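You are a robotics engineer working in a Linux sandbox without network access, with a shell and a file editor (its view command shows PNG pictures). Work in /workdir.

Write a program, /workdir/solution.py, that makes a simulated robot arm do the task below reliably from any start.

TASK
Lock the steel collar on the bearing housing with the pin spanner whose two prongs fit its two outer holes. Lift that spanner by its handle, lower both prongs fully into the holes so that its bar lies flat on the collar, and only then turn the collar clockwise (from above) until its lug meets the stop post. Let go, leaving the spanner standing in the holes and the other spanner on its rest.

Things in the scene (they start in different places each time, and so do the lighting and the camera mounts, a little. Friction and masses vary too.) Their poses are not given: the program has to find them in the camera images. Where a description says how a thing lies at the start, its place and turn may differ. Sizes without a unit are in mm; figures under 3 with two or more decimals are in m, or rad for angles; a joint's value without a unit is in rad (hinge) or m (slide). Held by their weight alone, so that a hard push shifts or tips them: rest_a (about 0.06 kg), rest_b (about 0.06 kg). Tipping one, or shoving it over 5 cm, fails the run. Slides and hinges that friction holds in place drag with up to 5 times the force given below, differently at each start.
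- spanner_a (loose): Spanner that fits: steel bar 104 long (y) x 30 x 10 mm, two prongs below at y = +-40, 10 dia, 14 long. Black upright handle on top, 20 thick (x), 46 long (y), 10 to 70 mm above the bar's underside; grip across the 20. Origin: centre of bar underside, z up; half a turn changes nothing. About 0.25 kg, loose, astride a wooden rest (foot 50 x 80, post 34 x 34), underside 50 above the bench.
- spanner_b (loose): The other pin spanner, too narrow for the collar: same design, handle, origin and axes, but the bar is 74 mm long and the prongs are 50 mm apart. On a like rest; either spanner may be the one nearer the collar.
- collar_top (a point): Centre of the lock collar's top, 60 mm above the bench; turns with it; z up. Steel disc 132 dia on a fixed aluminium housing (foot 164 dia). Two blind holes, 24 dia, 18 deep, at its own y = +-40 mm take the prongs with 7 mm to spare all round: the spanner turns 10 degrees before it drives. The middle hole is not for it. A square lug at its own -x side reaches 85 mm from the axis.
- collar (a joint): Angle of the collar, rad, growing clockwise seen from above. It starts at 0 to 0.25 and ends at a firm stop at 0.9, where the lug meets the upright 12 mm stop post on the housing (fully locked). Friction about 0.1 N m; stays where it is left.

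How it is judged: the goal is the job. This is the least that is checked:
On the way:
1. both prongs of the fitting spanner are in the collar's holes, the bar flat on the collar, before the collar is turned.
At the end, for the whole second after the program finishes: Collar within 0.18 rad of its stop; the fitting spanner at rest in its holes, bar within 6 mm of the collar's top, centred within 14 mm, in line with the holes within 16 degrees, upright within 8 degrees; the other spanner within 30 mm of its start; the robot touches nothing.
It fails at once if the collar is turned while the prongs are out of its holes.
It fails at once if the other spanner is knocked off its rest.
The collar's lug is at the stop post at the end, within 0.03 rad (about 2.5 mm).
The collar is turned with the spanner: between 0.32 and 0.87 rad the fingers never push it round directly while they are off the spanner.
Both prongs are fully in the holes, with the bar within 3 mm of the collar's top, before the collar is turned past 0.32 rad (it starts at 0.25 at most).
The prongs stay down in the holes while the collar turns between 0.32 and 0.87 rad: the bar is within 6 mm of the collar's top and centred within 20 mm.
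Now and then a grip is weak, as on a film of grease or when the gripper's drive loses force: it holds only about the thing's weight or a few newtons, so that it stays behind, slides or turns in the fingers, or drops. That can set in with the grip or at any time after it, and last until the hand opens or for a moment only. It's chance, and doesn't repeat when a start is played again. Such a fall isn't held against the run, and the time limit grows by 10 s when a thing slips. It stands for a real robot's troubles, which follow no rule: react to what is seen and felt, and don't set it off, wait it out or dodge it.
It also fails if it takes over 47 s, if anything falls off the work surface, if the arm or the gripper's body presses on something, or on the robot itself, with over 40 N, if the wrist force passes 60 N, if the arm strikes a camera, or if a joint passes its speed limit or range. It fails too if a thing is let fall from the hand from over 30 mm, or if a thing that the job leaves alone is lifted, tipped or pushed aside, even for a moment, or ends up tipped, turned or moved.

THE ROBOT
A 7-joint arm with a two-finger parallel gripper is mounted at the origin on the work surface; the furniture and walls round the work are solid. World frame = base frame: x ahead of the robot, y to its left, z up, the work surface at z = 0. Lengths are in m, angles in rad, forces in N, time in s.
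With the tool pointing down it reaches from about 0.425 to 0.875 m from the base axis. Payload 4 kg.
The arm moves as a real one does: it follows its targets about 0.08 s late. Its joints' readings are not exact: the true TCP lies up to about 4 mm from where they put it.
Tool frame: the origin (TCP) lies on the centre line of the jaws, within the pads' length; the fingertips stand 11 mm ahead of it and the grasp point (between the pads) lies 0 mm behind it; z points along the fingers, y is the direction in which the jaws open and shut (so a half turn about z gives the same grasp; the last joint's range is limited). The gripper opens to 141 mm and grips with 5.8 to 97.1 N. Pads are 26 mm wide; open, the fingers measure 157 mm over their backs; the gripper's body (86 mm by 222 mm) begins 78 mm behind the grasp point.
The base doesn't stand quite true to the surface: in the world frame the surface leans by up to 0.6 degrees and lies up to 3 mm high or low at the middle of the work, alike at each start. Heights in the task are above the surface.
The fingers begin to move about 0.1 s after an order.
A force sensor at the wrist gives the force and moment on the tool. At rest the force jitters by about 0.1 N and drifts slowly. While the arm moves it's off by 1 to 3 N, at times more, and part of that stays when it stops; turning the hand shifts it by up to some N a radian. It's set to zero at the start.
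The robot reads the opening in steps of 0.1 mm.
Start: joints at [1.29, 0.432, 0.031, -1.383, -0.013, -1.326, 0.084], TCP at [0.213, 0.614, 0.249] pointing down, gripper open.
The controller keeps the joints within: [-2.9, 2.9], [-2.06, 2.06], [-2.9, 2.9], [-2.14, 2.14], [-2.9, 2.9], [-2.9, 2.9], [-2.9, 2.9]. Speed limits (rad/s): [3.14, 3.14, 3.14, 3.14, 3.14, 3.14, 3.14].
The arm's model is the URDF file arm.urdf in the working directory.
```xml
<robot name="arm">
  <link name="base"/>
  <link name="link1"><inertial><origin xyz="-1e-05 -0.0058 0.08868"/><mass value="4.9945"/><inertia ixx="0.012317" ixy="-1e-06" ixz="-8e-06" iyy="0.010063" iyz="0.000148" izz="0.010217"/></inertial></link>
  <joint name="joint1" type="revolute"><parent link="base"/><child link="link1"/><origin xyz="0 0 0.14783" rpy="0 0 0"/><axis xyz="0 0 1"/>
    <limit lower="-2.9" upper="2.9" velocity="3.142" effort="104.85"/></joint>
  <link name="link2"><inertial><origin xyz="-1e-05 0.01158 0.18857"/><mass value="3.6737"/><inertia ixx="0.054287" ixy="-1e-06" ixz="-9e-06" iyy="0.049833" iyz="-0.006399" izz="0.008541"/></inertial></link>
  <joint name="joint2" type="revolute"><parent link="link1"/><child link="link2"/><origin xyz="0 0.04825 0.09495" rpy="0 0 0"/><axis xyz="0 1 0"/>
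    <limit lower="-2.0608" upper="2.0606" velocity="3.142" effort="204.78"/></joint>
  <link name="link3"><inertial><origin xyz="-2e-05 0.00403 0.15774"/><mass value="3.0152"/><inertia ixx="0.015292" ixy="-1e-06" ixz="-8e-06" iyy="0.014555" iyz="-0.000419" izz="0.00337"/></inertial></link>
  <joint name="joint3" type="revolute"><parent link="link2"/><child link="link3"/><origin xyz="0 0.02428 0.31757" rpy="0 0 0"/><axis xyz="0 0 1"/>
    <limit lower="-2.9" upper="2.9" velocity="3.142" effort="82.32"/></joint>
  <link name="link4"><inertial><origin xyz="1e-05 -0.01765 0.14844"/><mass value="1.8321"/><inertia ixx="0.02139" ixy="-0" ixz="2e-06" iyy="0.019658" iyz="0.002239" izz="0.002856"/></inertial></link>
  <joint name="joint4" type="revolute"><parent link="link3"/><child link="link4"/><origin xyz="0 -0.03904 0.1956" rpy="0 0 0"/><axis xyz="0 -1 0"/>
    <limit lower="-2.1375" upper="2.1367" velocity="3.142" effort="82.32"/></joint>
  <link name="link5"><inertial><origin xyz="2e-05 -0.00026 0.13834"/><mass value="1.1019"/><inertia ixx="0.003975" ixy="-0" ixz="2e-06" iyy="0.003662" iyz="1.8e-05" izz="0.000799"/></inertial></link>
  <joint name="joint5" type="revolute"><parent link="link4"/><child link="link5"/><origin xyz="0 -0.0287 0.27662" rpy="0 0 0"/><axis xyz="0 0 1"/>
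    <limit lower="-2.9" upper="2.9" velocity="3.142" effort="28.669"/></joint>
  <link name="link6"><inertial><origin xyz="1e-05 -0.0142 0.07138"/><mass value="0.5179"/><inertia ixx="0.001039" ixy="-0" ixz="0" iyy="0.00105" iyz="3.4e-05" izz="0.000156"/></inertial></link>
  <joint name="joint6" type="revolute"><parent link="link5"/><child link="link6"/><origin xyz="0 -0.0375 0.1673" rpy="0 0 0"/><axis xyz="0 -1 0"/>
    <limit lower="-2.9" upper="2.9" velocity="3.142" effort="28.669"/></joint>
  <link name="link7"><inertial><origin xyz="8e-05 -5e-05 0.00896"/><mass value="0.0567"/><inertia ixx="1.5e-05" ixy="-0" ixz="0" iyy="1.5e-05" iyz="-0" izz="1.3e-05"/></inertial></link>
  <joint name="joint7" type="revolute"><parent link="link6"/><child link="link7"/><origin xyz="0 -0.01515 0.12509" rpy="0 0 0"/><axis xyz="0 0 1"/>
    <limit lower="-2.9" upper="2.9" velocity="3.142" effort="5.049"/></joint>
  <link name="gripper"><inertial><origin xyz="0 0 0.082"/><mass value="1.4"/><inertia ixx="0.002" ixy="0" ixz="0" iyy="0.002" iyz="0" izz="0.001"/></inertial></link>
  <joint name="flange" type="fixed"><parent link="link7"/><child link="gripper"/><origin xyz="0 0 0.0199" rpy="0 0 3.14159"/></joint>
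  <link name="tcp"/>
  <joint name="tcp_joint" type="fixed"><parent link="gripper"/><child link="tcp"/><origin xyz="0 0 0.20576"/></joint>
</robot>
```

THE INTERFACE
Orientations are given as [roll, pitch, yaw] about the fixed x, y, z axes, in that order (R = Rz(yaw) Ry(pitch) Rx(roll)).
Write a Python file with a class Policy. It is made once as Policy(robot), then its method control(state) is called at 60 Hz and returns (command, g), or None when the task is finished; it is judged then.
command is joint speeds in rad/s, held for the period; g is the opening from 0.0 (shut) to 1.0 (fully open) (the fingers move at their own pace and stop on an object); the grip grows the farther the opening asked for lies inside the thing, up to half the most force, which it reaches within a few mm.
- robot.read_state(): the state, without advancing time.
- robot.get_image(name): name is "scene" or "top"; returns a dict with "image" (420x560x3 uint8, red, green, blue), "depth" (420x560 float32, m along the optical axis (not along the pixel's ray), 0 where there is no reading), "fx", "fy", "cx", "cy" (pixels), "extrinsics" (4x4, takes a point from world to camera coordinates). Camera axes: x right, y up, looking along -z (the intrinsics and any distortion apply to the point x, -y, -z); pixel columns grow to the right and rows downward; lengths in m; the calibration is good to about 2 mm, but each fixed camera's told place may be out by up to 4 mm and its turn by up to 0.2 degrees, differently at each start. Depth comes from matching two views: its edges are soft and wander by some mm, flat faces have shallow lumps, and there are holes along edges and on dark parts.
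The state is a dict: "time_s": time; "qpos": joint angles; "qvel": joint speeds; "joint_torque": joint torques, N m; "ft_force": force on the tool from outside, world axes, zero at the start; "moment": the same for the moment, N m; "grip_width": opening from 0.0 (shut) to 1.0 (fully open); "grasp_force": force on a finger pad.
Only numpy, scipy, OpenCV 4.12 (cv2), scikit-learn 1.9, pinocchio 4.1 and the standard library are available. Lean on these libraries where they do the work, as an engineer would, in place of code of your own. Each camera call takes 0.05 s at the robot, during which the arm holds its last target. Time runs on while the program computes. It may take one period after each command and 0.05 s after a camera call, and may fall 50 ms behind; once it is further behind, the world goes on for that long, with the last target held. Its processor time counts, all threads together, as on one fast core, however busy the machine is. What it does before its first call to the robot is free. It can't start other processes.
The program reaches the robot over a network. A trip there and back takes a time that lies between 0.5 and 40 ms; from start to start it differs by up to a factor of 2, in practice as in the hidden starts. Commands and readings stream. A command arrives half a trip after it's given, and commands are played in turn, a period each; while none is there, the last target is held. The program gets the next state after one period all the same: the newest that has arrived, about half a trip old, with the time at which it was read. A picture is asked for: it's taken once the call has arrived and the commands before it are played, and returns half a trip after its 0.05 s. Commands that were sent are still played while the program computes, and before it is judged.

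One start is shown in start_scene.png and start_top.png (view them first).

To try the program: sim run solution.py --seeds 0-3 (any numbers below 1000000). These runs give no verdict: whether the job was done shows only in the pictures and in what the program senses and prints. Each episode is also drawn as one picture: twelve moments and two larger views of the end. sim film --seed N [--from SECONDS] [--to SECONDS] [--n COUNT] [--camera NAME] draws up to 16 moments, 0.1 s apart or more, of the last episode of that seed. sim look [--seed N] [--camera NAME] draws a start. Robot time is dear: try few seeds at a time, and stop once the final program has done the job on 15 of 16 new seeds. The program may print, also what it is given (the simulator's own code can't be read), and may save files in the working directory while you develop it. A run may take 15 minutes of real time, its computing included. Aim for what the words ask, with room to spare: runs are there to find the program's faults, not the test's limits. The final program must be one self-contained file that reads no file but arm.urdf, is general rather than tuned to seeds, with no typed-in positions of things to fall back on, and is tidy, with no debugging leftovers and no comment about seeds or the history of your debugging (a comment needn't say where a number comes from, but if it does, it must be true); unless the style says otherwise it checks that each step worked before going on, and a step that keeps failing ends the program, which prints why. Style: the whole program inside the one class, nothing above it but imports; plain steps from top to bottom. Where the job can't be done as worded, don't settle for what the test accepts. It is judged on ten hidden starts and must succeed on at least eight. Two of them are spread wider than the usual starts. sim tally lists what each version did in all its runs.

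View /workdir/start_scene.png

View /workdir/start_top.png

```bash
cd /workdir; ls -la; cat arm.urdf | head -50; sim --help; nproc
```

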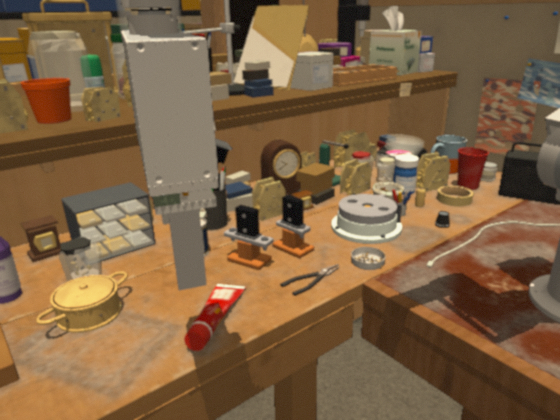

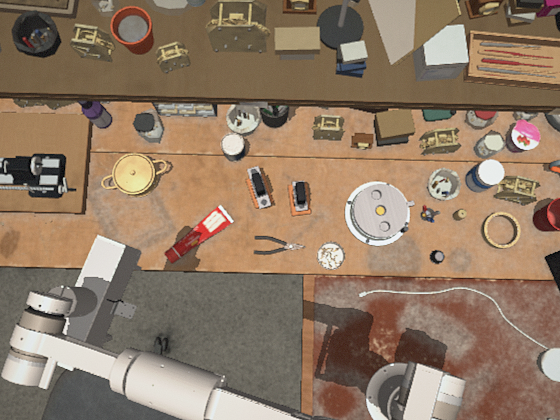

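```text
total 776
drwxr-xr-x  3 agent agent   4096 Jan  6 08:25 .
drwxr-xr-x 23 root  root    4096 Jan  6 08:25 ..
-rw-r--r--  1 agent agent   3473 Jan  1  1970 arm.urdf
drwxr-xr-x  2 agent agent   4096 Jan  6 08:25 pics
-rw-r--r--  1 agent agent 360900 Jan  1  1970 start_scene.png
-rw-r--r--  1 agent agent 411055 Jan  1  1970 start_top.png
<robot name="arm">
  <link name="base"/>
  <link name="link1"><inertial><origin xyz="-1e-05 -0.0058 0.08868"/><mass value="4.9945"/><inertia ixx="0.012317" ixy="-1e-06" ixz="-8e-06" iyy="0.010063" iyz="0.000148" izz="0.010217"/></inertial></link>
  <joint name="joint1" type="revolute"><parent link="base"/><child link="link1"/><origin xyz="0 0 0.14783" rpy="0 0 0"/><axis xyz="0 0 1"/>
    <limit lower="-2.9" upper="2.9" velocity="3.142" effort="104.85"/></joint>
  <link name="link2"><inertial><origin xyz="-1e-05 0.01158 0.18857"/><mass value="3.6737"/><inertia ixx="0.054287" ixy="-1e-06" ixz="-9e-06" iyy="0.049833" iyz="-0.006399" izz="0.008541"/></inertial></link>
  <joint name="joint2" type="revolute"><parent link="link1"/><child link="link2"/><origin xyz="0 0.04825 0.09495" rpy="0 0 0"/><axis xyz="0 1 0"/>
    <limit lower="-2.0608" upper="2.0606" velocity="3.142" effort="204.78"/></joint>
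  <link name="link3"><inertial><origin xyz="-2e-05 0.00403 0.15774"/><mass value="3.0152"/><inertia ixx="0.015292" ixy="-1e-06" ixz="-8e-06" iyy="0.014555" iyz="-0.000419" izz="0.00337"/></inertial></link>
  <joint name="joint3" type="revolute"><parent link="link2"/><child link="link3"/><origin xyz="0 0.02428 0.31757" rpy="0 0 0"/><axis xyz="0 0 1"/>
    <limit lower="-2.9" upper="2.9" velocity="3.142" effort="82.32"/></joint>
  <link name="link4"><inertial><origin xyz="1e-05 -0.01765 0.14844"/><mass value="1.8321"/><inertia ixx="0.02139" ixy="-0" ixz="2e-06" iyy="0.019658" iyz="0.002239" izz="0.002856"/></inertial></link>
  <joint name="joint4" type="revolute"><parent link="link3"/><child link="link4"/><origin xyz="0 -0.03904 0.1956" rpy="0 0 0"/><axis xyz="0 -1 0"/>
    <limit lower="-2.1375" upper="2.1367" velocity="3.142" effort="82.32"/></joint>
  <link name="link5"><inertial><origin xyz="2e-05 -0.00026 0.13834"/><mass value="1.1019"/><inertia ixx="0.003975" ixy="-0" ixz="2e-06" iyy="0.003662" iyz="1.8e-05" izz="0.000799"/></inertial></link>
  <joint name="joint5" type="revolute"><parent link="link4"/><child link="link5"/><origin xyz="0 -0.0287 0.27662" rpy="0 0 0"/><axis xyz="0 0 1"/>
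    <limit lower="-2.9" upper="2.9" velocity="3.142" effort="28.669"/></joint>
  <link name="link6"><inertial><origin xyz="1e-05 -0.0142 0.07138"/><mass value="0.5179"/><inertia ixx="0.001039" ixy="-0" ixz="0" iyy="0.00105" iyz="3.4e-05" izz="0.000156"/></inertial></link>
  <joint name="joint6" type="revolute"><parent link="link5"/><child link="link6"/><origin xyz="0 -0.0375 0.1673" rpy="0 0 0"/><axis xyz="0 -1 0"/>
    <limit lower="-2.9" upper="2.9" velocity="3.142" effort="28.669"/></joint>
  <link name="link7"><inertial><origin xyz="8e-05 -5e-05 0.00896"/><mass value="0.0567"/><inertia ixx="1.5e-05" ixy="-0" ixz="0" iyy="1.5e-05" iyz="-0" izz="1.3e-05"/></inertial></link>
  <joint name="joint7" type="revolute"><parent link="link6"/><child link="link7"/><origin xyz="0 -0.01515 0.12509" rpy="0 0 0"/><axis xyz="0 0 1"/>
    <limit lower="-2.9" upper="2.9" velocity="3.142" effort="5.049"/></joint>
  <link name="gripper"><inertial><origin xyz="0 0 0.082"/><mass value="1.4"/><inertia ixx="0.002" ixy="0" ixz="0" iyy="0.002" iyz="0" izz="0.001"/></inertial></link>
  <joint name="flange" type="fixed"><parent link="link7"/><child link="gripper"/><origin xyz="0 0 0.0199" rpy="0 0 3.14159"/></joint>
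  <link name="tcp"/>
  <joint name="tcp_joint" type="fixed"><parent link="gripper"/><child link="tcp"/><origin xyz="0 0 0.20576"/></joint>
</robot>usage: sim [-h] {run,look,film,tally} ...

positional arguments:
  {run,look,film,tally}

options:
  -h, --help            show this help message and exit
4
```

```bash
cd /workdir; sim run --help; sim look --help; sim film --help; mkdir -p data; cat > cap.py <<'E'
import numpy as np, pickle, time, os, glob
class Policy:
    def __init__(s, robot):
        s.r=robot
    def control(s, st):
        d={'state':st}
        for n in ('top','scene'):
            d[n]=[s.r.get_image(n) for _ in range(3)]
        print(st, s.r.read_state()['time_s'])
        k=len(glob.glob('/workdir/data/c*.pkl'))
        pickle.dump(d,open('/workdir/data/c%02d_%d.pkl'%(k,os.getpid()),'wb'))
        return None
E
sim run cap.py --seeds 0-7; ls data pics
```

```text
usage: sim run [-h] [--seeds SEEDS] [--film] program

positional arguments:
  program

options:
  -h, --help     show this help message and exit
  --seeds SEEDS
  --film
usage: sim look [-h] [--seed SEED] [--camera CAMERA]

options:
  -h, --help       show this help message and exit
  --seed SEED
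  --camera CAMERA
usage: sim film [-h] [--seed SEED] [--from START] [--to STOP] [--n N]
                [--camera CAMERA]

options:
  -h, --help       show this help message and exit
  --seed SEED
  --from START
  --to STOP
  --n N
  --camera CAMERA
seed 0: ran (1.69 s)
  peaks (forces smoothed over 0.04 s; joint_speed as a share of its limit): {'wrist_N': 0.19, 'joint_speed': 0.0}
  printed:
    {'time_s': 0.0, 'qpos': array([ 1.28676118,  0.43741087,  0.03425797, -1.38344854, -0.00998515,
           -1.32352999,  0.08524223]), 'qvel': array([ 2.93227348e-03, -4.43191648e-04,  2.70242000e-03,  9.21895747e-04,
            3.20377507e-03,  1.47263249e-03, -2.32862861e-05]), 'joint_torque': array([ 1.24383922e-01, -3.38758865e+01, -1.76784130e+00,  1.88313178e+01,
           -1.12102455e+00, -8.88402640e-02,  4.41915750e-03]), 'ft_force': array([0., 0., 0.]), 'moment': array([-0.00316353, -0.00204629, -0.00475845]), 'grasp_force': 0.0, 'grip_width': 1.0001707941929974} 0.3833
seed 1: ran (1.69 s)
  peaks (forces smoothed over 0.04 s; joint_speed as a share of its limit): {'wrist_N': 0.19, 'joint_speed': 0.0}
  printed:
    {'time_s': 0.0, 'qpos': array([ 1.28676245,  0.43741204,  0.03425619, -1.3834498 , -0.00998479,
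           -1.32352663,  0.08523972]), 'qvel': array([ 0.00301928, -0.00022223,  0.00383759,  0.00143662,  0.00327846,
            0.001021  ,  0.00014718]), 'joint_torque': array([ 1.25007182e-01, -3.38712489e+01, -1.76561182e+00,  1.88368384e+01,
           -1.11689340e+00, -8.70590829e-02,  4.34654443e-03]), 'ft_force': array([0., 0., 0.]), 'moment': array([ 0.00469569, -0.01074351,  0.00317858]), 'grasp_force': 0.0, 'grip_width': 1.0001707941929974} 0.3833
seed 2: ran (1.7 s)
  peaks (forces smoothed over 0.04 s; joint_speed as a share of its limit): {'wrist_N': 0.19, 'joint_speed': 0.0}
  printed:
    {'time_s': 0.0, 'qpos': array([ 1.28676417,  0.43741208,  0.03425701, -1.38344866, -0.00998617,
           -1.32352561,  0.08524056]), 'qvel': array([ 3.89816770e-03,  1.51692981e-05,  3.55175087e-03,  4.88127372e-04,
            3.20501234e-03,  7.17406646e-04, -3.67457907e-05]), 'joint_torque': array([ 1.24300257e-01, -3.38755057e+01, -1.77254315e+00,  1.88312672e+01,
           -1.11975402e+00, -8.85255135e-02, -5.97190001e-04]), 'ft_force': array([0., 0., 0.]), 'moment': array([ 0.00118259,  0.00616966, -0.00336023]), 'grasp_force': 0.0, 'grip_width': 1.0001707941929974} 0.3917
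seed 3: ran (1.68 s)
  peaks (forces smoothed over 0.04 s; joint_speed as a share of its limit): {'wrist_N': 0.19, 'joint_speed': 0.0}
  printed:
    {'time_s': 0.0, 'qpos': array([ 1.28676293,  0.43741185,  0.03425574, -1.3834488 , -0.00998308,
           -1.3235273 ,  0.08524096]), 'qvel': array([ 0.00358759,  0.0001326 ,  0.00307776,  0.00062666,  0.00291675,
            0.00020734, -0.00011434]), 'joint_torque': array([ 1.29008676e-01, -3.38735253e+01, -1.77012188e+00,  1.88270318e+01,
           -1.11987459e+00, -8.58337073e-02,  5.31444101e-03]), 'ft_force': array([0., 0., 0.]), 'moment': array([-0.00312518, -0.00434457, -0.0066436 ]), 'grasp_force': 0.0, 'grip_width': 1.0001707941929974} 0.375
seed 4: ran (1.67 s)
  peaks (forces smoothed over 0.04 s; joint_speed as a share of its limit): {'wrist_N': 0.19, 'joint_speed': 0.0}
  printed:
    {'time_s': 0.0, 'qpos': array([ 1.28676275,  0.43741209,  0.03425665, -1.38344778, -0.00998452,
           -1.32352738,  0.0852382 ]), 'qvel': array([ 0.00335524, -0.00046099,  0.00292203,  0.00106222,  0.00314495,
            0.00045018, -0.00011588]), 'joint_torque': array([ 1.25964557e-01, -3.38792590e+01, -1.77181663e+00,  1.88321177e+01,
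           -1.12198431e+00, -8.24201468e-02, -1.72065919e-03]), 'ft_force': array([0., 0., 0.]), 'moment': array([ 0.01233994, -0.00886306,  0.01325168]), 'grasp_force': 0.0, 'grip_width': 1.0001707941929974} 0.375
seed 5: ran (1.66 s)
  peaks (forces smoothed over 0.04 s; joint_speed as a share of its limit): {'wrist_N': 0.19, 'joint_speed': 0.0}
  printed:
    {'time_s': 0.0, 'qpos': array([ 1.28676303,  0.43741074,  0.03425632, -1.38345074, -0.00998428,
           -1.32352898,  0.08523782]), 'qvel': array([ 0.00323543, -0.00072419,  0.00337612,  0.00091262,  0.00317902,
           -0.00018106, -0.00046085]), 'joint_torque': array([ 1.27898907e-01, -3.38803854e+01, -1.76756615e+00,  1.88248971e+01,
           -1.12282119e+00, -8.96772654e-02,  6.31171075e-03]), 'ft_force': array([0., 0., 0.]), 'moment': array([-0.00104287,  0.00279142,  0.00447468]), 'grasp_force': 0.0, 'grip_width': 1.0001707941929974} 0.3583
seed 6: ran (1.66 s)
  peaks (forces smoothed over 0.04 s; joint_speed as a share of its limit): {'wrist_N': 0.19, 'joint_speed': 0.0}
  printed:
    {'time_s': 0.0, 'qpos': array([ 1.28676107,  0.43741054,  0.03425628, -1.38344935, -0.00998659,
           -1.32352583,  0.08524002]), 'qvel': array([ 3.56649026e-03, -5.07572248e-04,  3.00531300e-03,  1.10623073e-03,
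            3.03785051e-03,  4.13827877e-04, -5.95334027e-05]), 'joint_torque': array([ 1.29897506e-01, -3.38714892e+01, -1.76764338e+00,  1.88321497e+01,
           -1.12487044e+00, -8.61483179e-02,  1.10863035e-03]), 'ft_force': array([0., 0., 0.]), 'moment': array([0.00542888, 0.00197563, 0.00251795]), 'grasp_force': 0.0, 'grip_width': 1.0001707941929974} 0.3583
seed 7: ran (1.68 s)
  peaks (forces smoothed over 0.04 s; joint_speed as a share of its limit): {'wrist_N': 0.19, 'joint_speed': 0.0}
  printed:
    {'time_s': 0.0, 'qpos': array([ 1.28676153,  0.43741214,  0.034256  , -1.38345123, -0.00998451,
           -1.32352857,  0.08523995]), 'qvel': array([ 0.0035542 , -0.00014455,  0.00368346,  0.0005809 ,  0.003136  ,
            0.00080214, -0.00033869]), 'joint_torque': array([ 1.33899911e-01, -3.38787215e+01, -1.77535650e+00,  1.88364414e+01,
           -1.12232530e+00, -9.38262062e-02,  4.76001467e-03]), 'ft_force': array([0., 0., 0.]), 'moment': array([-0.00662689,  0.00443793,  0.01202263]), 'grasp_force': 0.0, 'grip_width': 1.0001707941929974} 0.375
8 run
data:
c00_909.pkl
c01_910.pkl
c02_907.pkl
c03_908.pkl
c04_945.pkl
c05_942.pkl
c06_948.pkl
c07_951.pkl

pics:
```

```bash
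cd /workdir; cat > v.py <<'E'
import numpy as np,pickle,glob,cv2
np.set_printoptions(precision=4,suppress=True)
T=[];S=[]
for f in sorted(glob.glob('data/c*.pkl')):
    d=pickle.load(open(f,'rb'))
    for n in('top','scene'):
        c=d[n][0]; print(f,n,{k:v for k,v in c.items() if k not in('image','depth','extrinsics')}, np.linalg.inv(c['extrinsics'])[:3,3])
    T.append(d['top'][0]['image']);S.append(d['scene'][0]['image'])
print(c['extrinsics'], d['top'][0]['extrinsics'])
for nm,L in(('T',T),('S',S)):
    cv2.imwrite(nm+'.png',np.vstack([np.hstack(L[i:i+3]+[L[0]*0]*(3-len(L[i:i+3]))) for i in(0,3,6)])[...,::-1])
E
python3 v.py
```

View /workdir/T.png

View /workdir/S.png

```text
data/c00_909.pkl top {'fx': 563.3589212501973, 'fy': 563.3589212501973, 'cx': 282.9791623876601, 'cy': 205.16668752198586} [0.2325 0.2903 1.404 ]
data/c00_909.pkl scene {'fx': 453.36183965026595, 'fy': 453.36183965026595, 'cx': 287.365810522228, 'cy': 213.58810678166193} [-0.2183  0.7947  0.4638]
data/c01_910.pkl top {'fx': 563.3589212501973, 'fy': 563.3589212501973, 'cx': 282.9791623876601, 'cy': 205.16668752198586} [0.248  0.2898 1.3995]
data/c01_910.pkl scene {'fx': 453.36183965026595, 'fy': 453.36183965026595, 'cx': 287.365810522228, 'cy': 213.58810678166193} [-0.2095  0.806   0.4679]
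data/c02_907.pkl top {'fx': 563.3589212501973, 'fy': 563.3589212501973, 'cx': 282.9791623876601, 'cy': 205.16668752198586} [0.2482 0.2968 1.3775]
data/c02_907.pkl scene {'fx': 453.36183965026595, 'fy': 453.36183965026595, 'cx': 287.365810522228, 'cy': 213.58810678166193} [-0.199   0.8144  0.4579]
data/c03_908.pkl top {'fx': 563.3589212501973, 'fy': 563.3589212501973, 'cx': 282.9791623876601, 'cy': 205.16668752198586} [0.246  0.3082 1.3803]
data/c03_908.pkl scene {'fx': 453.36183965026595, 'fy': 453.36183965026595, 'cx': 287.365810522228, 'cy': 213.58810678166193} [-0.2142  0.7966  0.4532]
data/c04_945.pkl top {'fx': 563.3589212501973, 'fy': 563.3589212501973, 'cx': 282.9791623876601, 'cy': 205.16668752198586} [0.2236 0.2959 1.4042]
data/c04_945.pkl scene {'fx': 453.36183965026595, 'fy': 453.36183965026595, 'cx': 287.365810522228, 'cy': 213.58810678166193} [-0.2083  0.823   0.4553]
data/c05_942.pkl top {'fx': 563.3589212501973, 'fy': 563.3589212501973, 'cx': 282.9791623876601, 'cy': 205.16668752198586} [0.2501 0.2953 1.375 ]
data/c05_942.pkl scene {'fx': 453.36183965026595, 'fy': 453.36183965026595, 'cx': 287.365810522228, 'cy': 213.58810678166193} [-0.2029  0.8174  0.4777]
data/c06_948.pkl top {'fx': 563.3589212501973, 'fy': 563.3589212501973, 'cx': 282.9791623876601, 'cy': 205.16668752198586} [0.2322 0.2767 1.4038]
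data/c06_948.pkl scene {'fx': 453.36183965026595, 'fy': 453.36183965026595, 'cx': 287.365810522228, 'cy': 213.58810678166193} [-0.1972  0.8229  0.4789]
data/c07_951.pkl top {'fx': 563.3589212501973, 'fy': 563.3589212501973, 'cx': 282.9791623876601, 'cy': 205.16668752198586} [0.2501 0.3068 1.3737]
data/c07_951.pkl scene {'fx': 453.36183965026595, 'fy': 453.36183965026595, 'cx': 287.365810522228, 'cy': 213.58810678166193} [-0.2276  0.8016  0.4513]
[[-0.6092 -0.7929 -0.015   0.5037]
 [ 0.2828 -0.2348  0.93   -0.1671]
 [-0.7409  0.5623  0.3673 -0.7851]
 [ 0.      0.      0.      1.    ]] [[-0.0168 -0.9994  0.0292  0.2707]
 [ 0.9877 -0.012   0.1558 -0.4574]
 [-0.1554  0.0314  0.9874 -1.3271]
 [ 0.      0.      0.      1.    ]]
```

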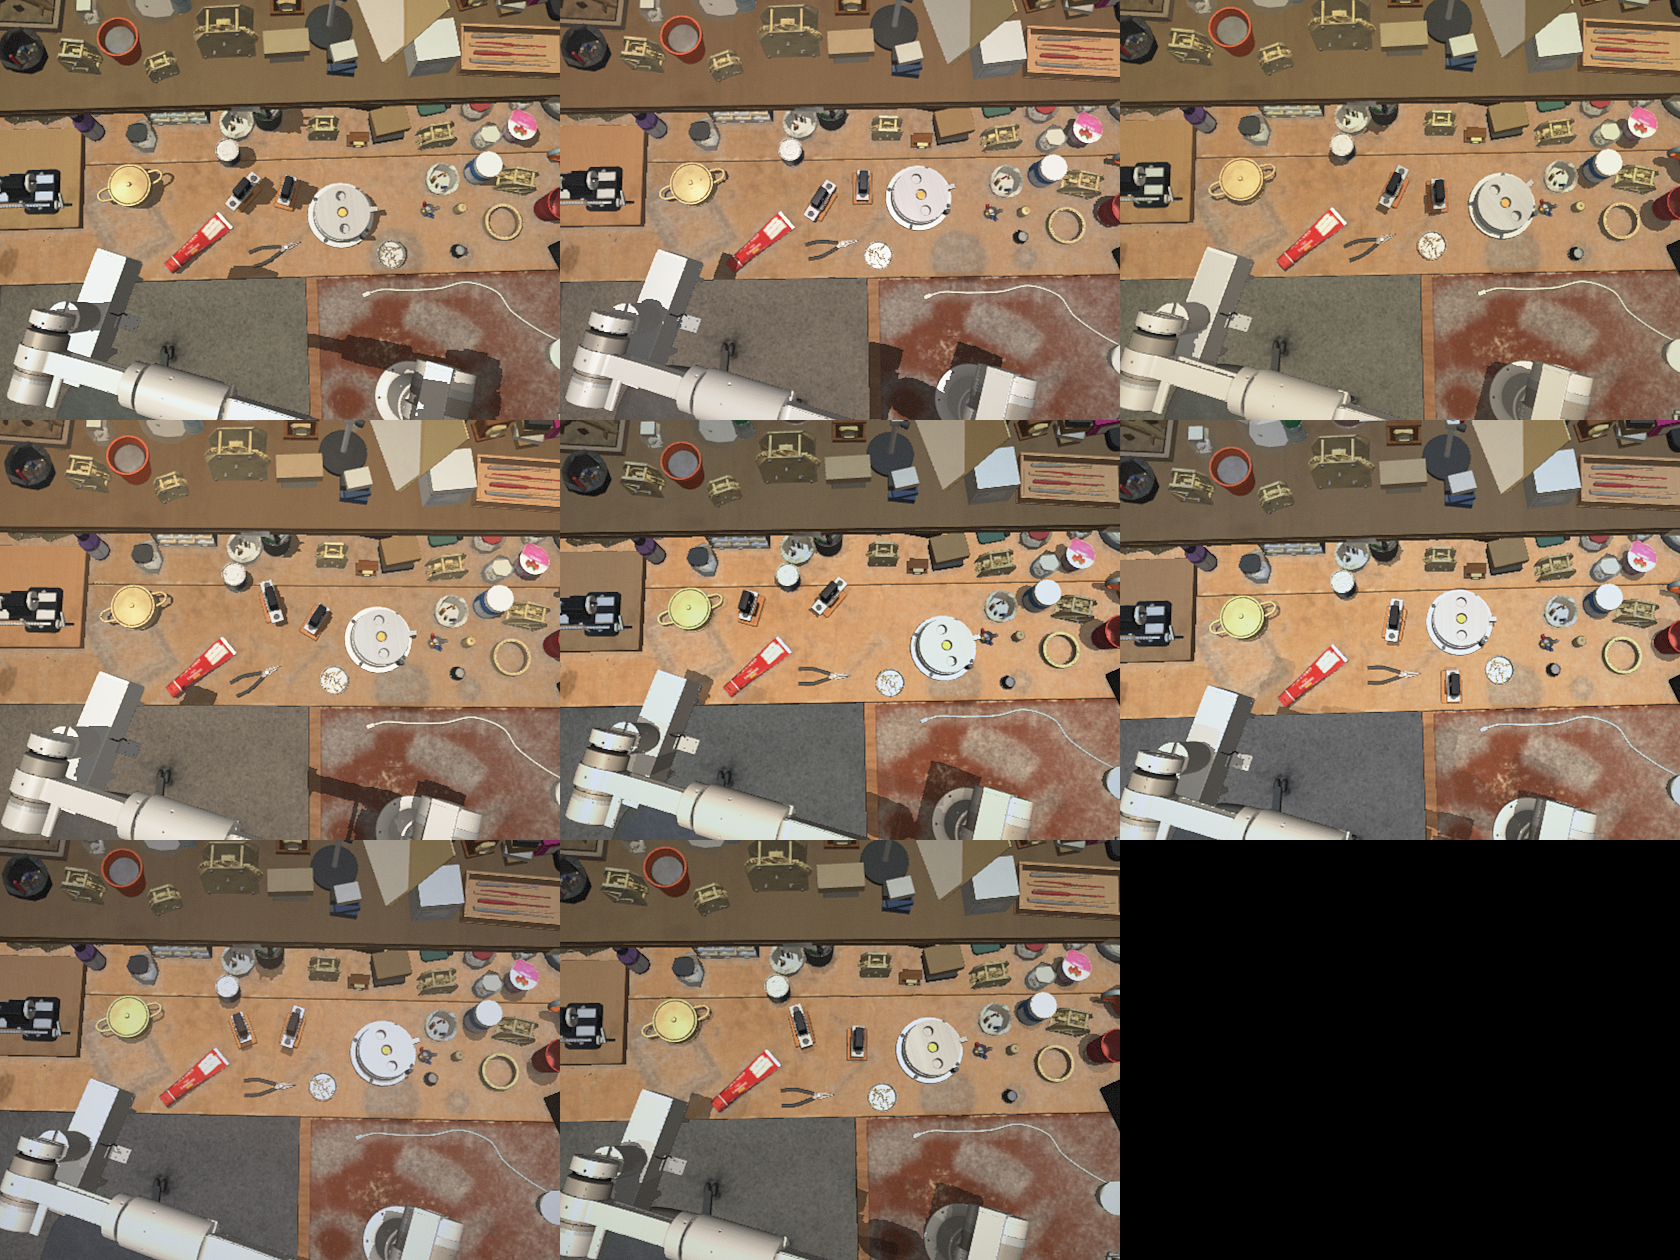

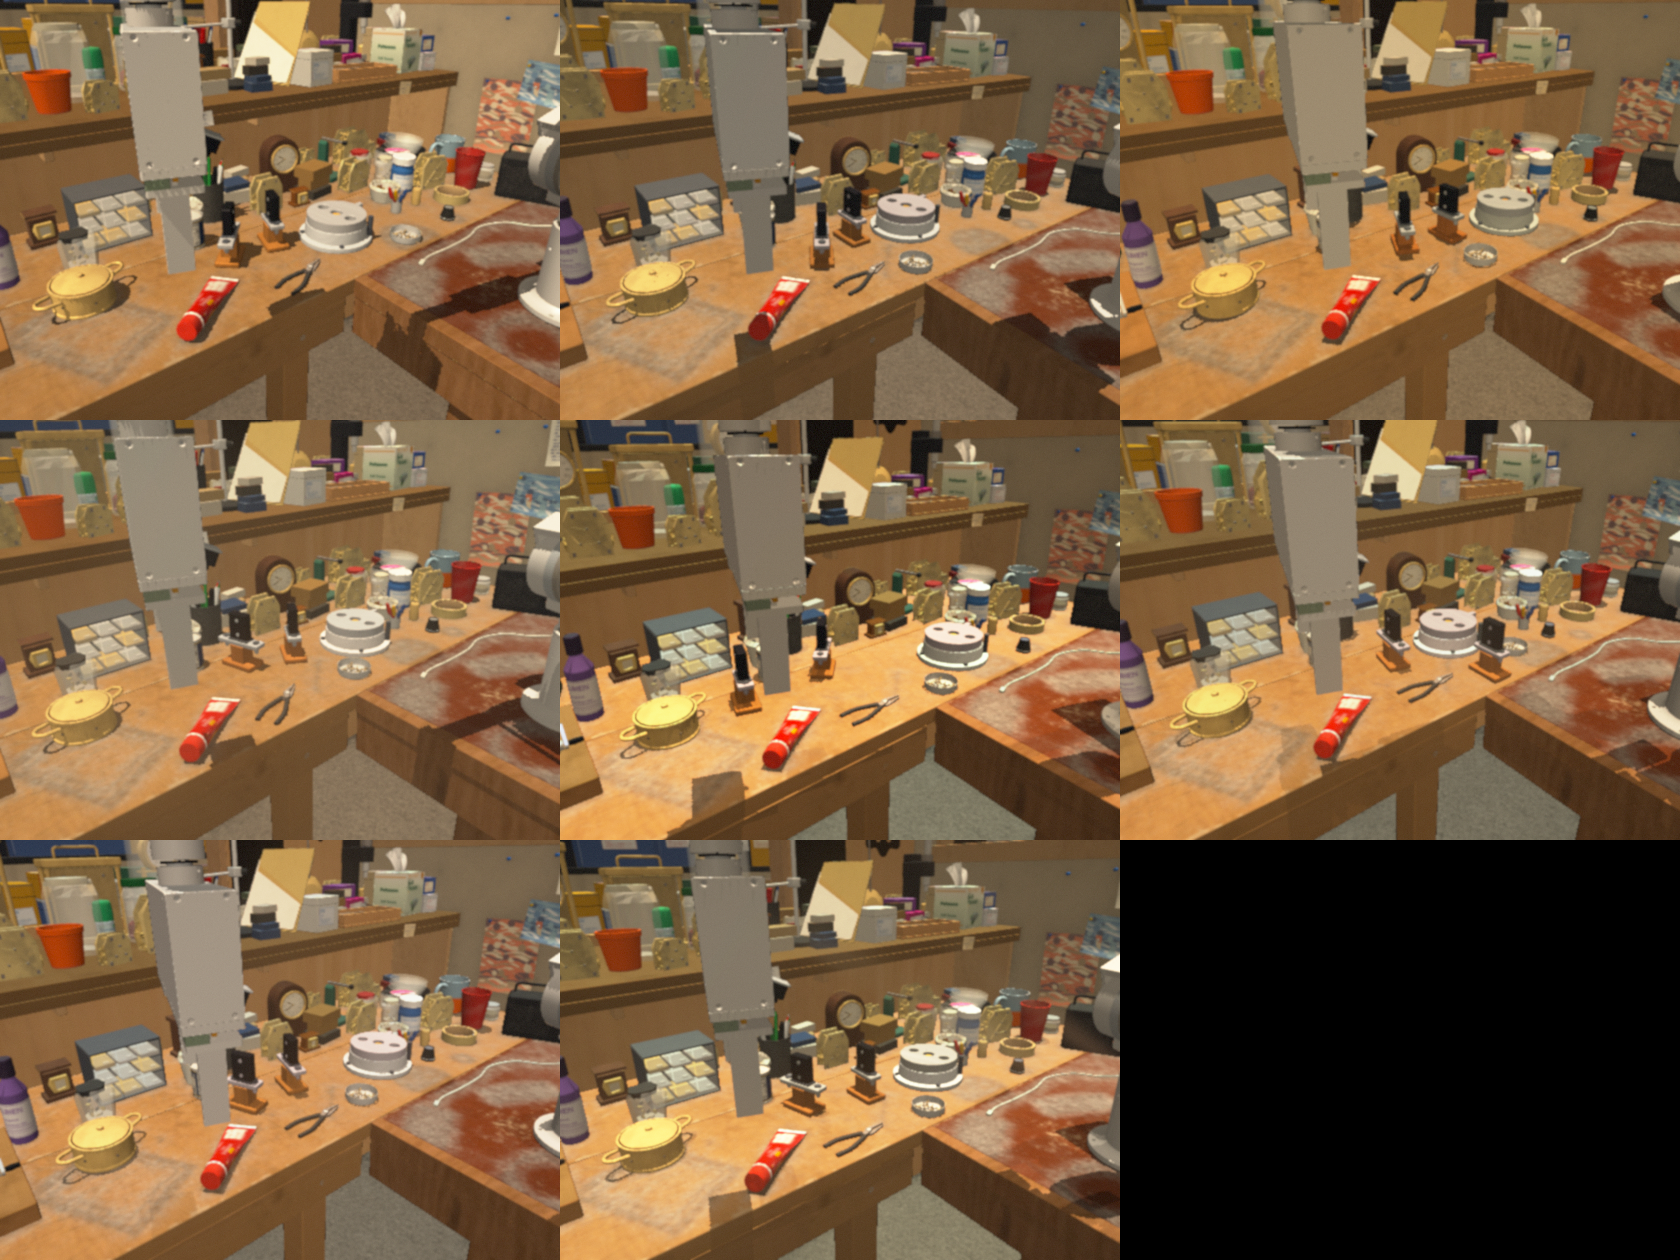

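```bash
cd /workdir; cat > lib.py <<'E'
import numpy as np,pickle,glob,cv2
np.set_printoptions(precision=4,suppress=True,linewidth=160)
def load(): return [pickle.load(open(f,'rb')) for f in sorted(glob.glob('data/c*.pkl'))]
def cloud(c,dep=None):
    d=c['depth'] if dep is None else dep
    v,u=np.mgrid[:420,:560]
    P=np.stack([(u-c['cx'])/c['fx']*d,-(v-c['cy'])/c['fy']*d,-d],-1)
    T=np.linalg.inv(c['extrinsics']); W=P@T[:3,:3].T+T[:3,3]; W[d==0]=np.nan
    return W
def proj(c,P):
    Q=P@c['extrinsics'][:3,:3].T+c['extrinsics'][:3,3]
    return np.stack([c['cx']+c['fx']*Q[...,0]/-Q[...,2],c['cy']-c['fy']*Q[...,1]/-Q[...,2]],-1)
E
cat > v.py <<'E'
from lib import *
D=load(); rows=[]
for d in D[:4]:
    c=d['top'][0]; W=cloud(c)
    im=np.mean([x['image'] for x in d['top']],0).astype(np.uint8)[150:260,210:420,::-1]
    z=W[150:260,210:420,2]
    h=cv2.applyColorMap(np.clip(np.nan_to_num(z)/0.13*255+10,0,255).astype(np.uint8),cv2.COLORMAP_TURBO);h[np.isnan(z)]=255
    rows.append(cv2.resize(np.hstack([im,h]),None,fx=4,fy=4,interpolation=cv2.INTER_NEAREST))
    dd=np.array([x['depth'] for x in d['top']])[:,150:260,210:420];print(np.median(np.abs(dd[0]-dd[1])), (dd==0).mean(), (dd==0).all(0).mean(), np.abs(d['top'][0]['image'].astype(int)-d['top'][1]['image']).mean())
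cv2.imwrite('T.png',np.vstack(rows))
rows=[]
for d in D[:3]:
    c=d['scene'][0]; W=cloud(c)
    im=np.mean([x['image'] for x in d['scene']],0).astype(np.uint8)[170:280,200:410,::-1]
    z=W[170:280,200:410,2]
    h=cv2.applyColorMap(np.clip(np.nan_to_num(z)/0.13*255+10,0,255).astype(np.uint8),cv2.COLORMAP_TURBO);h[np.isnan(z)]=255
    rows.append(cv2.resize(np.hstack([im,h]),None,fx=4,fy=4,interpolation=cv2.INTER_NEAREST))
cv2.imwrite('S.png',np.vstack(rows))
E
python3 v.py
```

View /workdir/T.png

View /workdir/S.png

```text
0.0033996105 0.011096681096681096 0.0010822510822510823 2.035667517006803
0.0033928752 0.013650793650793651 0.0017316017316017316 1.9801814058956917
0.003278792 0.01075036075036075 0.0010822510822510823 2.0277409297052156
0.0032891035 0.011572871572871573 0.0007359307359307359 1.965578231292517
```

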